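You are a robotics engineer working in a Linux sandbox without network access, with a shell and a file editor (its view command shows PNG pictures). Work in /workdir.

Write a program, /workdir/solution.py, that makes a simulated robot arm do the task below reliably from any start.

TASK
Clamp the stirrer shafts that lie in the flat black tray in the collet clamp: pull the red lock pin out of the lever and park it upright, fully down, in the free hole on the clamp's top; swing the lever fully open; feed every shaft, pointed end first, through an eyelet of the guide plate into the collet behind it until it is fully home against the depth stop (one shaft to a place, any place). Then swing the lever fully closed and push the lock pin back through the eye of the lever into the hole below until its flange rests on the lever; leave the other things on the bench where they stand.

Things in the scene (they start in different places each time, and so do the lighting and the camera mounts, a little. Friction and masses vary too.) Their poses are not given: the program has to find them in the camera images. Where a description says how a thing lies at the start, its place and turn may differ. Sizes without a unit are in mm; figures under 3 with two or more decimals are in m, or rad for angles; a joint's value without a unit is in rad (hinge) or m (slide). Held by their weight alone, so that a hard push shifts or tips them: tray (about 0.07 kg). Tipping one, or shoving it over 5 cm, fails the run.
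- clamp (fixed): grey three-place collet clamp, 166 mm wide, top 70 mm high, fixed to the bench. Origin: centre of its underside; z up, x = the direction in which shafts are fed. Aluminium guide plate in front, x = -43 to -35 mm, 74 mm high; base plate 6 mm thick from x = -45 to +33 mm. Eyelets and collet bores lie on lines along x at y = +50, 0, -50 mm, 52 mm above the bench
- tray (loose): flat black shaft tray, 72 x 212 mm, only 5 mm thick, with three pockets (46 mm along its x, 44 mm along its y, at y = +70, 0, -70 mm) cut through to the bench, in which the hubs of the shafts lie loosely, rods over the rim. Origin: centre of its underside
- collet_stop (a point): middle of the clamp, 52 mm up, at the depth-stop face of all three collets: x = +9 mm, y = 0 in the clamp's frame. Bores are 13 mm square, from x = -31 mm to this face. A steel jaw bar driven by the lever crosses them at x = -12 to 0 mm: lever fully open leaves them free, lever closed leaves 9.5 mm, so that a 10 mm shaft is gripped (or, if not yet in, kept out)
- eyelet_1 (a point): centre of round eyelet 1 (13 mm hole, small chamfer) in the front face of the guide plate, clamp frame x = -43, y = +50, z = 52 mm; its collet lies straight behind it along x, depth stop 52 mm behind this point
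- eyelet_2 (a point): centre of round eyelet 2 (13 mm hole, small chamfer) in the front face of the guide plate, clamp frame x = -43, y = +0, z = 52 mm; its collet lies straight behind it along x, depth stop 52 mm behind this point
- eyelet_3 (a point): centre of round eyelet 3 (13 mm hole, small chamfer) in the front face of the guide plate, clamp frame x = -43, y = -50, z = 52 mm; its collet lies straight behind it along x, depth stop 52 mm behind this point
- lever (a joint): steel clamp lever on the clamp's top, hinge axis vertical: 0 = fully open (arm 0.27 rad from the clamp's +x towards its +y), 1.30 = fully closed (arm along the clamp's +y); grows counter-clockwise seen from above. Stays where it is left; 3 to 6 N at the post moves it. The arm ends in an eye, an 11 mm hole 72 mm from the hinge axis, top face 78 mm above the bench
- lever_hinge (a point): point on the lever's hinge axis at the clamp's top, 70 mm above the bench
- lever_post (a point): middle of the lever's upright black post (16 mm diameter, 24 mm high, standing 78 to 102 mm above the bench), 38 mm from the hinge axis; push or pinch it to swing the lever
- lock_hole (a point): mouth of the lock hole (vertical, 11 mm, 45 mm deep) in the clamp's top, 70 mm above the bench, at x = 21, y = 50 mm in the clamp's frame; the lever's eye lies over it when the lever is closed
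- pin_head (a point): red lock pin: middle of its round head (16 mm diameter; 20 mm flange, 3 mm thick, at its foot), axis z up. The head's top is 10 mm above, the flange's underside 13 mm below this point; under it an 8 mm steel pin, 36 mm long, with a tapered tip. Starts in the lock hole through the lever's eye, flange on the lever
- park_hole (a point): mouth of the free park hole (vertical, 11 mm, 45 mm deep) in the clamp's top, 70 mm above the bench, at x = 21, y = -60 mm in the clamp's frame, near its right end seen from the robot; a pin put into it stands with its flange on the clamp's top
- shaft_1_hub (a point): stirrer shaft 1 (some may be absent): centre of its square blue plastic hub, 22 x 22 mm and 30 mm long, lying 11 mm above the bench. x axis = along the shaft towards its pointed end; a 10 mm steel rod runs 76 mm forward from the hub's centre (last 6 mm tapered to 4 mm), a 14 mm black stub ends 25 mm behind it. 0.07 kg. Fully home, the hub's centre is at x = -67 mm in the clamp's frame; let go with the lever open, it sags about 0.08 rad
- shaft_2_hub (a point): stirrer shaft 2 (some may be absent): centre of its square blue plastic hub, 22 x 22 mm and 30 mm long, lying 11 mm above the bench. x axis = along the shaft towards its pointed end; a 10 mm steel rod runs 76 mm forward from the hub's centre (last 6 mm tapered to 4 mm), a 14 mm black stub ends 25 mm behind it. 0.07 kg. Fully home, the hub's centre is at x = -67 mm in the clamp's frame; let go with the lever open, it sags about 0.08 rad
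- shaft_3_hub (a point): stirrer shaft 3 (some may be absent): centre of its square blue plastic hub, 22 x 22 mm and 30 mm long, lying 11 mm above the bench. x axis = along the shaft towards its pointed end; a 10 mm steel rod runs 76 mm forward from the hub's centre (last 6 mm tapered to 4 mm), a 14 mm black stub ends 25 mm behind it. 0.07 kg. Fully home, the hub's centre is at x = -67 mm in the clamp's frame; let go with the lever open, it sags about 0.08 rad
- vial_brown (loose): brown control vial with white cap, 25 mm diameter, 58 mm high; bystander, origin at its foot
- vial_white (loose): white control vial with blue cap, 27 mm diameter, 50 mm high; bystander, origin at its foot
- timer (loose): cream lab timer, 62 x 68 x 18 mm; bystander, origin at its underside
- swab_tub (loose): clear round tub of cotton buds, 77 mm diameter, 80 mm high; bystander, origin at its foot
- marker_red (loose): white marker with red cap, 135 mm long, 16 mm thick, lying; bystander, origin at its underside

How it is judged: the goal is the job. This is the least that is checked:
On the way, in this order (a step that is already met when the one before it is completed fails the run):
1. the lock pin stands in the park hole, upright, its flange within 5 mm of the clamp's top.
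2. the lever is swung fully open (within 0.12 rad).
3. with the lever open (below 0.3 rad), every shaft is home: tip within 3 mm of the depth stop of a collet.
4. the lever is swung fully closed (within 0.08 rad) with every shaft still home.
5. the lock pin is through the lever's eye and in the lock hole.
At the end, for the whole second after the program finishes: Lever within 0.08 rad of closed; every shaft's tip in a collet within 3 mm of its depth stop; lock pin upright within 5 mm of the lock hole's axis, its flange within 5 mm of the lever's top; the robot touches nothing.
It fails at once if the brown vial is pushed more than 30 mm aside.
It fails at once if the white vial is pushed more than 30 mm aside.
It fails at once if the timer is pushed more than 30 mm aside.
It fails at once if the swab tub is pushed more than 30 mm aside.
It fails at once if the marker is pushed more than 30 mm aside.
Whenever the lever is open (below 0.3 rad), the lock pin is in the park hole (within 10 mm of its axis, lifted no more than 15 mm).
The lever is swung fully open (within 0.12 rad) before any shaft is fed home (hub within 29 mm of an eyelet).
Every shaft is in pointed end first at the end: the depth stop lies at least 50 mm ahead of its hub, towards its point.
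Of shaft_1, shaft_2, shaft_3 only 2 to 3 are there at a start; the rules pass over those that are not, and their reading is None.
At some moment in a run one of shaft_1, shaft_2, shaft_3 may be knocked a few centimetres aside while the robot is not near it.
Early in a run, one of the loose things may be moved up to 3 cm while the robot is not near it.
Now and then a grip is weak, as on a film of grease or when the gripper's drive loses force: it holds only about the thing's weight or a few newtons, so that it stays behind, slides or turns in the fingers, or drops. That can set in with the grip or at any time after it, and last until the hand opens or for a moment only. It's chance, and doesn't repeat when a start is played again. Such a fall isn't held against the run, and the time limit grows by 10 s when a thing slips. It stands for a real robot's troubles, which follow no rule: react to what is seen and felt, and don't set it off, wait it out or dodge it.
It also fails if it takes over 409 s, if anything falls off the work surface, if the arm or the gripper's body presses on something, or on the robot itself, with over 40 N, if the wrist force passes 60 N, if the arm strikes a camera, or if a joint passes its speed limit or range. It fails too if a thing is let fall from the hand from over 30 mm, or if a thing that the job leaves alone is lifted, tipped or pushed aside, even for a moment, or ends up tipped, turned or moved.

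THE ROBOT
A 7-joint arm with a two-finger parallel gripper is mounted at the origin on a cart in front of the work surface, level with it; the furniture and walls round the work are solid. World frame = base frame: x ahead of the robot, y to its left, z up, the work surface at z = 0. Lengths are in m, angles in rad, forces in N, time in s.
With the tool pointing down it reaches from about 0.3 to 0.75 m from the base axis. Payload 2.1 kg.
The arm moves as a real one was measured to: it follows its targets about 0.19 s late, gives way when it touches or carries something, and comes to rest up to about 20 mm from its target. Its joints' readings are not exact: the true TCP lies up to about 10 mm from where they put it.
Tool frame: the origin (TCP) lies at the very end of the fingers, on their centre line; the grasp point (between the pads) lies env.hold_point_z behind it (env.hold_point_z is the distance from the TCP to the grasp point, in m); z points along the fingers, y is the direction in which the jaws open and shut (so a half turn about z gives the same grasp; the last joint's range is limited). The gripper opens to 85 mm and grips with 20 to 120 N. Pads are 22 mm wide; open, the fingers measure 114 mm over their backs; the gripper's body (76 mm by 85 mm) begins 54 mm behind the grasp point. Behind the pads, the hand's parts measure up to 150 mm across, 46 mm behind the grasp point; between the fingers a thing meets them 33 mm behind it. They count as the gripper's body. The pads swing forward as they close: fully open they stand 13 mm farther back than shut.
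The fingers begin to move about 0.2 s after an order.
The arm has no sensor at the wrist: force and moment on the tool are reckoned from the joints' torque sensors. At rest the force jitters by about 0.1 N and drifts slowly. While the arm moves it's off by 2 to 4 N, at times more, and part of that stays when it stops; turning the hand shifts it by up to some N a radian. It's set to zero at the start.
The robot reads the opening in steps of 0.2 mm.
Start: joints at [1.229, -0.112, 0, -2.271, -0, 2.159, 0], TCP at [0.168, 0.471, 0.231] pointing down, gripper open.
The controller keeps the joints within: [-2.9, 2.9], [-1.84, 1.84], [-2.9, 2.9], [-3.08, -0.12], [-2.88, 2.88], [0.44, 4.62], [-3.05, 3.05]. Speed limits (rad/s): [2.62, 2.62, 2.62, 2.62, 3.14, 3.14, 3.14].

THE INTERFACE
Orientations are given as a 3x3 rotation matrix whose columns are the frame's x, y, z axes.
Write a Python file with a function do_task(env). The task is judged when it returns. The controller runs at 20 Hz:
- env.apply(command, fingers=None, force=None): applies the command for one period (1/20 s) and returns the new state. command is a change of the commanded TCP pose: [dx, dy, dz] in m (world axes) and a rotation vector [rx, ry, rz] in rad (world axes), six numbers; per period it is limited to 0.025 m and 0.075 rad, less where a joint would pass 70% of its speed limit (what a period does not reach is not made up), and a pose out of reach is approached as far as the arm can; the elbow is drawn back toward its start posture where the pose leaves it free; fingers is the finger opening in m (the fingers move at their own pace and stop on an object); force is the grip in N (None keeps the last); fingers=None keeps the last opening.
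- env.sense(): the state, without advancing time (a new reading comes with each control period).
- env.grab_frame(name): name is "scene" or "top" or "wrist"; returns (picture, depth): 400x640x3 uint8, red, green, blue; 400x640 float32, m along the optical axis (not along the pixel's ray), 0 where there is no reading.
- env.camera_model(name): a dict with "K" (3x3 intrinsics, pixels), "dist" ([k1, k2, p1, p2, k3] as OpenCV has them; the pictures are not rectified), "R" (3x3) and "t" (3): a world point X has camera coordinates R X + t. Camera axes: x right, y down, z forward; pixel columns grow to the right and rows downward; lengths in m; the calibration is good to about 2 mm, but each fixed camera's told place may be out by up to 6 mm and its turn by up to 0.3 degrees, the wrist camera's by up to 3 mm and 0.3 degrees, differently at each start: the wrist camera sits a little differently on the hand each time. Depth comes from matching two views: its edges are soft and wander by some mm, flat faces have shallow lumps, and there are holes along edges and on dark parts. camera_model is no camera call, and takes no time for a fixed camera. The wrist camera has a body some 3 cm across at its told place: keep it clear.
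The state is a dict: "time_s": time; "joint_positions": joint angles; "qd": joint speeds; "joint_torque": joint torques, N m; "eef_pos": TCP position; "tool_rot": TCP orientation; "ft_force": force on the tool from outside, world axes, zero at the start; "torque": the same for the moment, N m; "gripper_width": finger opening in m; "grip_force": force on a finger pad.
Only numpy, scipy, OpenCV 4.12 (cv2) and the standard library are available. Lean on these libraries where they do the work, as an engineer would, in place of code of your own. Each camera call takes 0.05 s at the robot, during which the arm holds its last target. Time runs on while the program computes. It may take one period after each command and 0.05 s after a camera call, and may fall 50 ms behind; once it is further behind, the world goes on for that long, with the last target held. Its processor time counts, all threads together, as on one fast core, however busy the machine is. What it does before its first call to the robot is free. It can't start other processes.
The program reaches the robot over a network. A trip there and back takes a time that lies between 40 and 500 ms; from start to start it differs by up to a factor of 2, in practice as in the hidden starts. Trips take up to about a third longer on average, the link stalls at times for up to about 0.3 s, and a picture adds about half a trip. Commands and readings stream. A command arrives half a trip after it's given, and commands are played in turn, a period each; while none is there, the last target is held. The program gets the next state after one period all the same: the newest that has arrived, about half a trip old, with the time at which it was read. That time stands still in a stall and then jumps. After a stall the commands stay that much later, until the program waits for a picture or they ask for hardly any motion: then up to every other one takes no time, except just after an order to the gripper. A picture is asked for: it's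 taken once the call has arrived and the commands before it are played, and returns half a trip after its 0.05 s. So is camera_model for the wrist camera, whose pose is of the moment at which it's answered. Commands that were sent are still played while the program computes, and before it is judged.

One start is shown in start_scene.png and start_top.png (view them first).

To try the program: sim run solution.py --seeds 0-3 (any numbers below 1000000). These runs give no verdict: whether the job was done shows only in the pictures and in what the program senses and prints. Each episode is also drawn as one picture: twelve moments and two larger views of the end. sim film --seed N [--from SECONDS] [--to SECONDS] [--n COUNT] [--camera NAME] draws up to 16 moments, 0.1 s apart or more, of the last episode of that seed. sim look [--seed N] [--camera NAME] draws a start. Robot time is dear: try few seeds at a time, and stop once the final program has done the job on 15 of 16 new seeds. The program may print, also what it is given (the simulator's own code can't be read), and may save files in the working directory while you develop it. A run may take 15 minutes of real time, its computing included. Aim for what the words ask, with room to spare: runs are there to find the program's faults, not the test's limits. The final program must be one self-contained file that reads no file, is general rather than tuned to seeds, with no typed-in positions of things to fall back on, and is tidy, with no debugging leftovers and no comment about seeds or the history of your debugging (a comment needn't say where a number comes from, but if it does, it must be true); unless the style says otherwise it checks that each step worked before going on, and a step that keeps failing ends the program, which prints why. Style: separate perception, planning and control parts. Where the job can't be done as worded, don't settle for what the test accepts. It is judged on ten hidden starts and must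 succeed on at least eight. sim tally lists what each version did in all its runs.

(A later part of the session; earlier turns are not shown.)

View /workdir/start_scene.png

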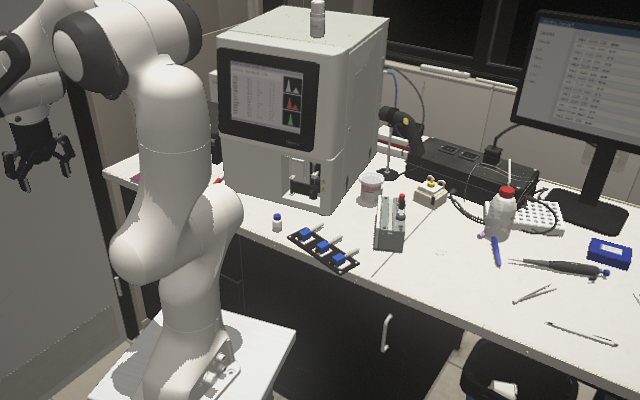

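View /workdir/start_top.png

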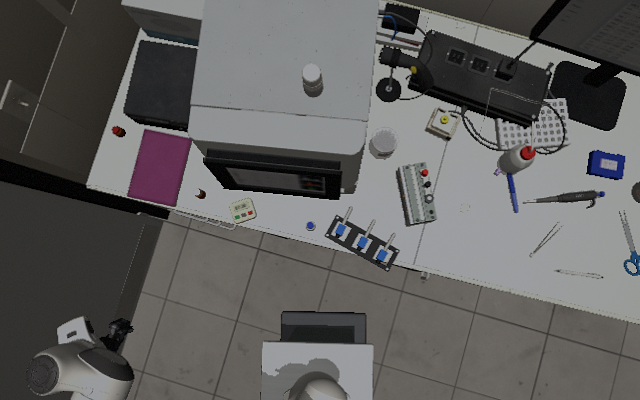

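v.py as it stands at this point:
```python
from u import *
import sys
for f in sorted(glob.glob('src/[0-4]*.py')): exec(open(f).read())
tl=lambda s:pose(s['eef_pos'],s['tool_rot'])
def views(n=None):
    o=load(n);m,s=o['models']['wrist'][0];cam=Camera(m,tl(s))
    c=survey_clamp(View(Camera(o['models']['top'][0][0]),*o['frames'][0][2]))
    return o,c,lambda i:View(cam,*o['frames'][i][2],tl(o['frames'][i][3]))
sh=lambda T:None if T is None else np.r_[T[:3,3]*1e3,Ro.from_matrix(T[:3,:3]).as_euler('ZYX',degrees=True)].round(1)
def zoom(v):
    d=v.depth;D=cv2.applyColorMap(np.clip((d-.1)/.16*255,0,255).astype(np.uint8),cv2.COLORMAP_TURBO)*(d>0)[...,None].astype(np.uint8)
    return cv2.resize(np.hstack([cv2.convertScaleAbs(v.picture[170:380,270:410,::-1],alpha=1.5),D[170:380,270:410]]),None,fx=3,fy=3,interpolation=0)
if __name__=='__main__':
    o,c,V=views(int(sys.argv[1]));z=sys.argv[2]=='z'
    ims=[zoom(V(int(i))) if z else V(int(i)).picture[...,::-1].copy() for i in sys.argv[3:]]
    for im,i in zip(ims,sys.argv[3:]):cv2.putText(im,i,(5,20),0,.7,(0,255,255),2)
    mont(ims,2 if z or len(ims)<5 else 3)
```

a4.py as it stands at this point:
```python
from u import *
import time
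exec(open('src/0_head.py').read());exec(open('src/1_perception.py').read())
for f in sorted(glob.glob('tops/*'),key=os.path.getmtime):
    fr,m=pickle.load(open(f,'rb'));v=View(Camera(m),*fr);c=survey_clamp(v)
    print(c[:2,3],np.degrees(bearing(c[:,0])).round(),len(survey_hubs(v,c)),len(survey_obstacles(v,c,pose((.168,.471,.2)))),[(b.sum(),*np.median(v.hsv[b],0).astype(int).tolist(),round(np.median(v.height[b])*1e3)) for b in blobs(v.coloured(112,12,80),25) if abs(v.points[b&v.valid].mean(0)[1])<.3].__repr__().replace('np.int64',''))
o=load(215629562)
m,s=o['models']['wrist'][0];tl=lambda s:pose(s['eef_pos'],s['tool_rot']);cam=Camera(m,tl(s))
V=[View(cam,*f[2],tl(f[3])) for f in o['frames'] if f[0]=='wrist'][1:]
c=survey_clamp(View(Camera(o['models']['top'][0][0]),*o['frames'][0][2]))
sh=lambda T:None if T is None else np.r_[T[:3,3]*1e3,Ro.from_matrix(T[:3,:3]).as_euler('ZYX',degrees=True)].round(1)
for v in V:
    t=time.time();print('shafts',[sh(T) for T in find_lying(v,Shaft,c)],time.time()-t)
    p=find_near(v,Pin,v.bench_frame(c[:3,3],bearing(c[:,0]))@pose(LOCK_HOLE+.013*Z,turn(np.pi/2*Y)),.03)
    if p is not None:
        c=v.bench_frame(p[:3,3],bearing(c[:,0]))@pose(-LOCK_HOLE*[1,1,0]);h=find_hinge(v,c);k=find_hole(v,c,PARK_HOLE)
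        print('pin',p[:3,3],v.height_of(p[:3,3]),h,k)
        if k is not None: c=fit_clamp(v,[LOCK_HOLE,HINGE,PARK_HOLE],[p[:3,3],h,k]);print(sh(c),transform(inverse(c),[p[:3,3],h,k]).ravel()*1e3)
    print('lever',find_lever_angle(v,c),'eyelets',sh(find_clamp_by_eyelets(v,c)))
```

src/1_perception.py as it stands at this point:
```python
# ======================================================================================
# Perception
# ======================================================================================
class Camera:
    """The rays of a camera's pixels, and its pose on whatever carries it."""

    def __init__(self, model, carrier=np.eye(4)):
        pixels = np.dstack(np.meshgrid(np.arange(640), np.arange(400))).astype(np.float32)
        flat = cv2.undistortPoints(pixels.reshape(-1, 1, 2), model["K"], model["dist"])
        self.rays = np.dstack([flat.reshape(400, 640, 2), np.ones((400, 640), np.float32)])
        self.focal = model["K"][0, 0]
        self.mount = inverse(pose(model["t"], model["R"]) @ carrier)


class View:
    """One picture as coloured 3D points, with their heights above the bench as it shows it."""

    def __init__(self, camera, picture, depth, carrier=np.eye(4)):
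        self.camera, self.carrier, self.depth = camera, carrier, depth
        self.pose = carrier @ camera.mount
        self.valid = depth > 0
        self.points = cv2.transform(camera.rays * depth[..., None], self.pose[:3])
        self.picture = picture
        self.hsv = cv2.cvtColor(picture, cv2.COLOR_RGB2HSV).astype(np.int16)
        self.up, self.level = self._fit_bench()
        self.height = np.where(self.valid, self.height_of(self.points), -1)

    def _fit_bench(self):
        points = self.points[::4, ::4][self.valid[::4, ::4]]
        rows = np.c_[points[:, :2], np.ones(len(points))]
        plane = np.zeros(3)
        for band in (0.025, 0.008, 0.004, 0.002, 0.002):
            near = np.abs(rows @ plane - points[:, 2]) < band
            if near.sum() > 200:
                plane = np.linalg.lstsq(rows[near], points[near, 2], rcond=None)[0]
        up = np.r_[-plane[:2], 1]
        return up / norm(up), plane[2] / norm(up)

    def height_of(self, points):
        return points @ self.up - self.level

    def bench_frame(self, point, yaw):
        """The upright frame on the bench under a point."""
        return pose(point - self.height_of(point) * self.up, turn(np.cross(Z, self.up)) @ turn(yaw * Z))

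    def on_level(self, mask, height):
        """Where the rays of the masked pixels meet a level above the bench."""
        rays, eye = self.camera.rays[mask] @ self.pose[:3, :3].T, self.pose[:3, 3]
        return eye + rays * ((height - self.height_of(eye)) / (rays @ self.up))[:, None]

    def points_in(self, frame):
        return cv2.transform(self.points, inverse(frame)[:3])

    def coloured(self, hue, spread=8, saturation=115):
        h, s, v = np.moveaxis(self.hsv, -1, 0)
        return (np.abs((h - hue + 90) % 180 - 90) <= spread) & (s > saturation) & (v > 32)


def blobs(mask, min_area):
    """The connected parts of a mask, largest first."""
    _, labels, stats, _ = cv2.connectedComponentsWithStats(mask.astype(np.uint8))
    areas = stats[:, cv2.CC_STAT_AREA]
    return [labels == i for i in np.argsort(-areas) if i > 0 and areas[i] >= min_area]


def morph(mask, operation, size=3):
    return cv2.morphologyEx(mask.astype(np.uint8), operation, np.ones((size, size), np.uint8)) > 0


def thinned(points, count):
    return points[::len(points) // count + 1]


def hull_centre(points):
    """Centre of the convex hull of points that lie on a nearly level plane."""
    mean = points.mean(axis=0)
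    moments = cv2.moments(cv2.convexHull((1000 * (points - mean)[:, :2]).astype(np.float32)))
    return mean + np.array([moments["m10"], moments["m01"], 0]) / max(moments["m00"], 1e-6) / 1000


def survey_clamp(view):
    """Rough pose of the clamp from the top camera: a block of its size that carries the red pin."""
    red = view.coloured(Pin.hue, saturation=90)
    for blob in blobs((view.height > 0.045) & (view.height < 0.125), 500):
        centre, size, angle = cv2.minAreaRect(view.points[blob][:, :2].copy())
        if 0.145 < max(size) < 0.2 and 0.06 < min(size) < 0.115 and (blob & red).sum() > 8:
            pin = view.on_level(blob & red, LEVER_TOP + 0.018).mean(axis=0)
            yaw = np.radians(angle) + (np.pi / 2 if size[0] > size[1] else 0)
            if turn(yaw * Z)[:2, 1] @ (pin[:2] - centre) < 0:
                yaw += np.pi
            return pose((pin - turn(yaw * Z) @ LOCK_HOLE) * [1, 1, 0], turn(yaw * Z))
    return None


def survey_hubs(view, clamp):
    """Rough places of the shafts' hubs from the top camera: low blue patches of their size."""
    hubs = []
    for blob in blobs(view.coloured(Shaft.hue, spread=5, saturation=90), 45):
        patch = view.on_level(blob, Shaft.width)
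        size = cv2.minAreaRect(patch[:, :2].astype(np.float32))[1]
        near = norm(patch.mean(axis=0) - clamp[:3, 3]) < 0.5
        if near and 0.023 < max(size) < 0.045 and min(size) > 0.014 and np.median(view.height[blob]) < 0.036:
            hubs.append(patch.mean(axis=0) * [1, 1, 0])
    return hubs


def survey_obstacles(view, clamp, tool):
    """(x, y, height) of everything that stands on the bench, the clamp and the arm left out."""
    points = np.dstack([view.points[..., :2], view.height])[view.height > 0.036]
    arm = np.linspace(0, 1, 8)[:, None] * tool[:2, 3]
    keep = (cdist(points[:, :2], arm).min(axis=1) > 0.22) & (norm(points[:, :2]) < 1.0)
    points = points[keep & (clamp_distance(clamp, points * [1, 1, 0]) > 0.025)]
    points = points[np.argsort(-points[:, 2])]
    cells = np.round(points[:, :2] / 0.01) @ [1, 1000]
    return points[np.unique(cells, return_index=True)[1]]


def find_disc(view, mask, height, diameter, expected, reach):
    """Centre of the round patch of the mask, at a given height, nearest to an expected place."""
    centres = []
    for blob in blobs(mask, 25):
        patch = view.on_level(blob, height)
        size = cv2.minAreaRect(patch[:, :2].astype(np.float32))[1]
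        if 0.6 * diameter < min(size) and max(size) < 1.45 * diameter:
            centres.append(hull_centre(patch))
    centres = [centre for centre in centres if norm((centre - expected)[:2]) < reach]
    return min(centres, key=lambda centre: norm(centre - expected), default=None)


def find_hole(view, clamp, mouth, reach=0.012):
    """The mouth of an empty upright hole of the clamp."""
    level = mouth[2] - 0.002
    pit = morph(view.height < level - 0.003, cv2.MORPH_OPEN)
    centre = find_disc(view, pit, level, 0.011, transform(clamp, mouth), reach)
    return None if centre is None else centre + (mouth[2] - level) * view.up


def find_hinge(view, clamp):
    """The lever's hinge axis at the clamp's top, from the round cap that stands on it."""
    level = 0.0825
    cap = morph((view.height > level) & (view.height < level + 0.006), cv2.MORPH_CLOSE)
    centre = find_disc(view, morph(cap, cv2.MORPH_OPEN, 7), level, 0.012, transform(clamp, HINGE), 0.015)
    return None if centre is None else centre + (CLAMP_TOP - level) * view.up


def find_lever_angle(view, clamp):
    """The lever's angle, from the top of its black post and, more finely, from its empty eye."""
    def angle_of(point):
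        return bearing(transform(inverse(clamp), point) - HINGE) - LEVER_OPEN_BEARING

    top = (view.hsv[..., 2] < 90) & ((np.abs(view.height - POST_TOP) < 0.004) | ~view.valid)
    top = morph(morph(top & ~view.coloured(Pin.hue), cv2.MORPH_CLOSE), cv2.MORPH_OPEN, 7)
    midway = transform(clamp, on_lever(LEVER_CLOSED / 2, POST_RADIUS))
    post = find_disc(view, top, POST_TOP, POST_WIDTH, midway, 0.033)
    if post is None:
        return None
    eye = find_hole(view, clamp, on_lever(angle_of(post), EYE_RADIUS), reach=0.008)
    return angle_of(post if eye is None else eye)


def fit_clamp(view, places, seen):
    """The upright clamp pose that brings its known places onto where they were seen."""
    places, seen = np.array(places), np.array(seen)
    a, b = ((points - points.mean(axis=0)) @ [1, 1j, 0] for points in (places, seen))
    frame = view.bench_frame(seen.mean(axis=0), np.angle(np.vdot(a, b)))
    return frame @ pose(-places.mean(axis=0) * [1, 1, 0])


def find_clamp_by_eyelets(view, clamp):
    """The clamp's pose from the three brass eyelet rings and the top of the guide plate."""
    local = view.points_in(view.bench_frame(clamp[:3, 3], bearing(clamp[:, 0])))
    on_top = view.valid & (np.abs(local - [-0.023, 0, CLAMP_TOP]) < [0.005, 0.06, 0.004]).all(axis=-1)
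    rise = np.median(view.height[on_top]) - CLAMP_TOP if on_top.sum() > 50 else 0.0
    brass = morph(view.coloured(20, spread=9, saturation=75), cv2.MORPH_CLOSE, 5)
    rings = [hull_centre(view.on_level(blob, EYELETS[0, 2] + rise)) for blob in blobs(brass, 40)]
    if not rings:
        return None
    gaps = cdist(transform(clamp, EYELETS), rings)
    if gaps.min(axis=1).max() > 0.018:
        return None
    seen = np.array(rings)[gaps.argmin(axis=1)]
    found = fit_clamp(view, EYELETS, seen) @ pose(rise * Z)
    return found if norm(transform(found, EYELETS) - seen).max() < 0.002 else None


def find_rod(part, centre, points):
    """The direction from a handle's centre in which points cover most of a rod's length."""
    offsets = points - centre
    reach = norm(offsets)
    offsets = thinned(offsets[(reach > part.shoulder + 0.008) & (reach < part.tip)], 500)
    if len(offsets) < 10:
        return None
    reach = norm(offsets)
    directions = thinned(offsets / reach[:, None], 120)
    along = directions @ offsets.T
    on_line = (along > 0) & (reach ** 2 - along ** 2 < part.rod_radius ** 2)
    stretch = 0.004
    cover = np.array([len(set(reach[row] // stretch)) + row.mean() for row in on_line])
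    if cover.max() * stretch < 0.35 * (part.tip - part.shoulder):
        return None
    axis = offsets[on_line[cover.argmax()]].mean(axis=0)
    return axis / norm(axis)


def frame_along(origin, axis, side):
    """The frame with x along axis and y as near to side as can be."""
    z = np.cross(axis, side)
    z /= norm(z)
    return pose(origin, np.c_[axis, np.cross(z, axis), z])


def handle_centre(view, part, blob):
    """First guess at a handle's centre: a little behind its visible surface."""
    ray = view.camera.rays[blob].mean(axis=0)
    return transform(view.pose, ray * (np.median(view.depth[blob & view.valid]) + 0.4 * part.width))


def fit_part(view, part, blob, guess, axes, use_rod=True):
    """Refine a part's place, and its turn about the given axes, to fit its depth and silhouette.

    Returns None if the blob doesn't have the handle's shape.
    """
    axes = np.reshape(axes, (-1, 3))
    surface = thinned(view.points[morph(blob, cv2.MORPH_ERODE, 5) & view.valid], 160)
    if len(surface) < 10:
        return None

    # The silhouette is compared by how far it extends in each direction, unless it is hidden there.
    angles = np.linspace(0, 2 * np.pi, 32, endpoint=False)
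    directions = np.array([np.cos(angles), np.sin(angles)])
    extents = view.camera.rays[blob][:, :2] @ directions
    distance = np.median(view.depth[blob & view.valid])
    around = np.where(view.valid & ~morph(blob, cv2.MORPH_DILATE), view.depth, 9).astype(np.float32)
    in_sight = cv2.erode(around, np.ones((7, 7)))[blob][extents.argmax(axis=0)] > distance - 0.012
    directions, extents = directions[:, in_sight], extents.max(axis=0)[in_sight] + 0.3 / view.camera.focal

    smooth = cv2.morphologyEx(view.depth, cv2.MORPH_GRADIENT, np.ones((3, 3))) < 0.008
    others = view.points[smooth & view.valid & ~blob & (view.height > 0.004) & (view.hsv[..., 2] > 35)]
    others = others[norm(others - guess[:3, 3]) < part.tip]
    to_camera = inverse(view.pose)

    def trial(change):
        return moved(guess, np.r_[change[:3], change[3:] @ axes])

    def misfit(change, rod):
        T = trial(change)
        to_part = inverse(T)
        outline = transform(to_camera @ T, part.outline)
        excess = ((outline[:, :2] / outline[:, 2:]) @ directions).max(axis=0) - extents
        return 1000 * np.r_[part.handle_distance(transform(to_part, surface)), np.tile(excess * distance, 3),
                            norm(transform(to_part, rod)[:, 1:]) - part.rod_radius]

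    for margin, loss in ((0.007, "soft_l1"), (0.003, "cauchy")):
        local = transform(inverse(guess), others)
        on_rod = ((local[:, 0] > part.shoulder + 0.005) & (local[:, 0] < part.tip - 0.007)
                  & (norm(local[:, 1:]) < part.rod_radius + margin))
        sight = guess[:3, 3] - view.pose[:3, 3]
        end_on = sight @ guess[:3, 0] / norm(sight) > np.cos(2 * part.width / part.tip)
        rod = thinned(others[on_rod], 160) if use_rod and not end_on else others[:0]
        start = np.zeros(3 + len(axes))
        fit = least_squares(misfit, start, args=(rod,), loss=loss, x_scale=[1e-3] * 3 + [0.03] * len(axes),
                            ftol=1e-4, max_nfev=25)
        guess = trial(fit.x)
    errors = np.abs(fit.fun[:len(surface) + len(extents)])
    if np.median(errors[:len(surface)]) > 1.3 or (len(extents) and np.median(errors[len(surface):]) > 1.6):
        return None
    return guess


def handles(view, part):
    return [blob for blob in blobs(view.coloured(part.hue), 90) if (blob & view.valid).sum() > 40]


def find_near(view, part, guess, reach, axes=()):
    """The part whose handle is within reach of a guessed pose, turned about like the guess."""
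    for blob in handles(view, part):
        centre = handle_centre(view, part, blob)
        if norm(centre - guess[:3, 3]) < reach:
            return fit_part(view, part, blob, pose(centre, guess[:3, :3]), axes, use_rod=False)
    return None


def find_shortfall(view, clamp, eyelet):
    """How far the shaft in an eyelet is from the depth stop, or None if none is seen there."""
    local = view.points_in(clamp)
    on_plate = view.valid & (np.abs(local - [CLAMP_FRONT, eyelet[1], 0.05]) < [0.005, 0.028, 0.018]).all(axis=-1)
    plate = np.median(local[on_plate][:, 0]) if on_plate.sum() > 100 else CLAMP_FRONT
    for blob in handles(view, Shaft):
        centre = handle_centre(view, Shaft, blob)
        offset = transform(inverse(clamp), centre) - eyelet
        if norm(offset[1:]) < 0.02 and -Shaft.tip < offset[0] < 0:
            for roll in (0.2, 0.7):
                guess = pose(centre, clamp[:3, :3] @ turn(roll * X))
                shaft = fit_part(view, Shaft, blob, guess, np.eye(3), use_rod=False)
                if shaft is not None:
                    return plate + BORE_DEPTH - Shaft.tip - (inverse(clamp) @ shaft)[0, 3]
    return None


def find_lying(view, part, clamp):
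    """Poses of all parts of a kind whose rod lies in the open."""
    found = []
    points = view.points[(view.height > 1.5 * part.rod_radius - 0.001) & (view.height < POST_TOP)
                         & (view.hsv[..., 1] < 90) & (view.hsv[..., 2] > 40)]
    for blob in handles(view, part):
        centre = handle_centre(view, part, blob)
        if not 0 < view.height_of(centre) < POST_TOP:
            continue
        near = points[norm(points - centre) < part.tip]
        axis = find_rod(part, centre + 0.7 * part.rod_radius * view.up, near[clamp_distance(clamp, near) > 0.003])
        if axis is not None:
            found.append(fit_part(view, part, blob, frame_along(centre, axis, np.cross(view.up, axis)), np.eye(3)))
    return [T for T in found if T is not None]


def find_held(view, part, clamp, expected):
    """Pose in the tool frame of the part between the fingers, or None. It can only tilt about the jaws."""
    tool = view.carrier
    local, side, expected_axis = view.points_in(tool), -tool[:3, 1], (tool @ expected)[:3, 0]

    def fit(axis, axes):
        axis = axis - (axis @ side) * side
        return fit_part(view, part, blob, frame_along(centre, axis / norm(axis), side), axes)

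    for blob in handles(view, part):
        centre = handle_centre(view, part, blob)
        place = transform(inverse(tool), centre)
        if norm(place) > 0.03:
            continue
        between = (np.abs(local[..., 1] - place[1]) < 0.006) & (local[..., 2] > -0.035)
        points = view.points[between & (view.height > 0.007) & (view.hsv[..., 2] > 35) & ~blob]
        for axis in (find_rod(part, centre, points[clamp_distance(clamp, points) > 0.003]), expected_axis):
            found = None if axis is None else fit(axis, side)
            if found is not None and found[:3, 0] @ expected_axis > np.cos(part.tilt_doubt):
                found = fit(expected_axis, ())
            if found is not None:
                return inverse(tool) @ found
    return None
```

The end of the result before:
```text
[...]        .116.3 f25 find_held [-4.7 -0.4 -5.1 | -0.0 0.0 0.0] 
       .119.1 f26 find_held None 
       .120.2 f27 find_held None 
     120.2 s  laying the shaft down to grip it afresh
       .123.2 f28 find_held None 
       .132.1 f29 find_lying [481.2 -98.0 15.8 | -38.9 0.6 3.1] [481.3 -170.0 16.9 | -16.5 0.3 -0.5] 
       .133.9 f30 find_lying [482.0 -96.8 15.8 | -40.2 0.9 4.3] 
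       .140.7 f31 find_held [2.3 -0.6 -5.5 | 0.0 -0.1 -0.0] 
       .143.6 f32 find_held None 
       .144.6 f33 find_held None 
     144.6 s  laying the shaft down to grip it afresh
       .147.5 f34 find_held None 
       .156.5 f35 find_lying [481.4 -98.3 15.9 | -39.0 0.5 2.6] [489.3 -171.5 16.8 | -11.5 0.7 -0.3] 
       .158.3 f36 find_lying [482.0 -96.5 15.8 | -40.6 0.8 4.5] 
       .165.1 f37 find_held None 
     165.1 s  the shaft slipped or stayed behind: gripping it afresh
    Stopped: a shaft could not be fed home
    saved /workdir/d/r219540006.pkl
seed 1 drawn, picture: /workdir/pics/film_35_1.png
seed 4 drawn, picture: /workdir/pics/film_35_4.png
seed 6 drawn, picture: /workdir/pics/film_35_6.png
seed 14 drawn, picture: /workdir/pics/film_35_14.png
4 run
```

```bash
cd /workdir; cat > a5.py <<'E'
from v import *
import v as M
s=open('src/1_perception.py').read().replace("    if np.median(errors[:len(surface)])","    print('    fit',np.median(errors[:len(surface)]).round(2),np.median(errors[len(surface):]).round(2),len(extents),len(rod),blob.sum(),sh(inverse(view.carrier)@guess))\n    if np.median(errors[:len(surface)])")
exec(s,M.__dict__)
ims=[]
for n,fs,p in((219987796,(14,16,20,21),Shaft),(219540006,(14,20,37),Shaft),(219705572,(6,),Pin)):
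  o,c,V=views(n)
  for i in fs:
    v=V(i);print(n,i,o['frames'][i][3]['gripper_width'],sh(M.find_held(v,p,c,pose(rotation=DOWN@turn((p is Pin)*np.pi/2*Y)))));z=zoom(v)
    m=cv2.resize(v.coloured(p.hue)[170:380,270:410].astype(np.uint8),None,fx=3,fy=3,interpolation=0);cv2.drawContours(z,cv2.findContours(m,1,1)[0],-1,(0,255,0));ims.append(z)
mont(ims,2)
E
python3 a5.py
```

View /workdir/m.png

```text
    fit 0.41 2.06 25 145 2099 [  0.5   0.4  -0.3  -0.   -1.  180. ]
    fit 0.41 2.17 25 145 2099 [  0.5   0.2  -0.3   0.   -1.  180. ]
219987796 14 0.019928 None
    fit 0.35 2.08 25 130 2105 [  1.    0.6  -0.3   0.   -0.9 180. ]
    fit 0.35 2.08 25 130 2105 [  1.    0.6  -0.3   0.   -0.9 180. ]
219987796 16 0.019928 None
    fit 0.43 1.07 25 133 2407 [  0.5   0.3  -4.1  -0.    0.3 180. ]
219987796 20 0.020352000000000002 [  0.5   0.3  -4.1  -0.    0.3 180. ]
    fit 1.45 0.67 24 121 2316 [  3.7   0.2  -6.    0.   12.3 180. ]
219987796 21 0.020352000000000002 None
    fit 0.32 3.61 25 134 1940 [ -2.2  -0.1  -4.1   0.   -1.4 180. ]
    fit 0.32 3.61 25 134 1940 [ -2.2  -0.1  -4.1   0.   -1.4 180. ]
219540006 14 0.02014 None
    fit 0.35 1.68 23 121 1989 [  0.9  -0.3  -4.6   0.    0.2 180. ]
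    fit 0.35 1.68 23 121 1989 [  0.9  -0.3  -4.6   0.    0.2 180. ]
219540006 20 0.02014 None
    fit 0.42 1.94 25 141 2278 [  1.9  -0.4  -5.5   0.    0.1 180. ]
    fit 0.42 1.94 25 141 2278 [  1.9  -0.4  -5.5   0.    0.1 180. ]
219540006 37 0.02014 None
    fit 0.32 0.37 26 0 1049 [   0.3   -0.2   -5.3   -0.   -88.6 -180. ]
    fit 0.31 0.52 26 0 1049 [  0.3  -0.1  -5.3 180.  -90.    0. ]
219705572 6 0.011872 [  0.3  -0.1  -5.3 180.  -90.    0. ]
<string>:324: UserWarning: Gimbal lock detected. Setting third angle to zero since it is not possible to uniquely determine all angles.
<sys>:0: UserWarning: Gimbal lock detected. Setting third angle to zero since it is not possible to uniquely determine all angles.
```

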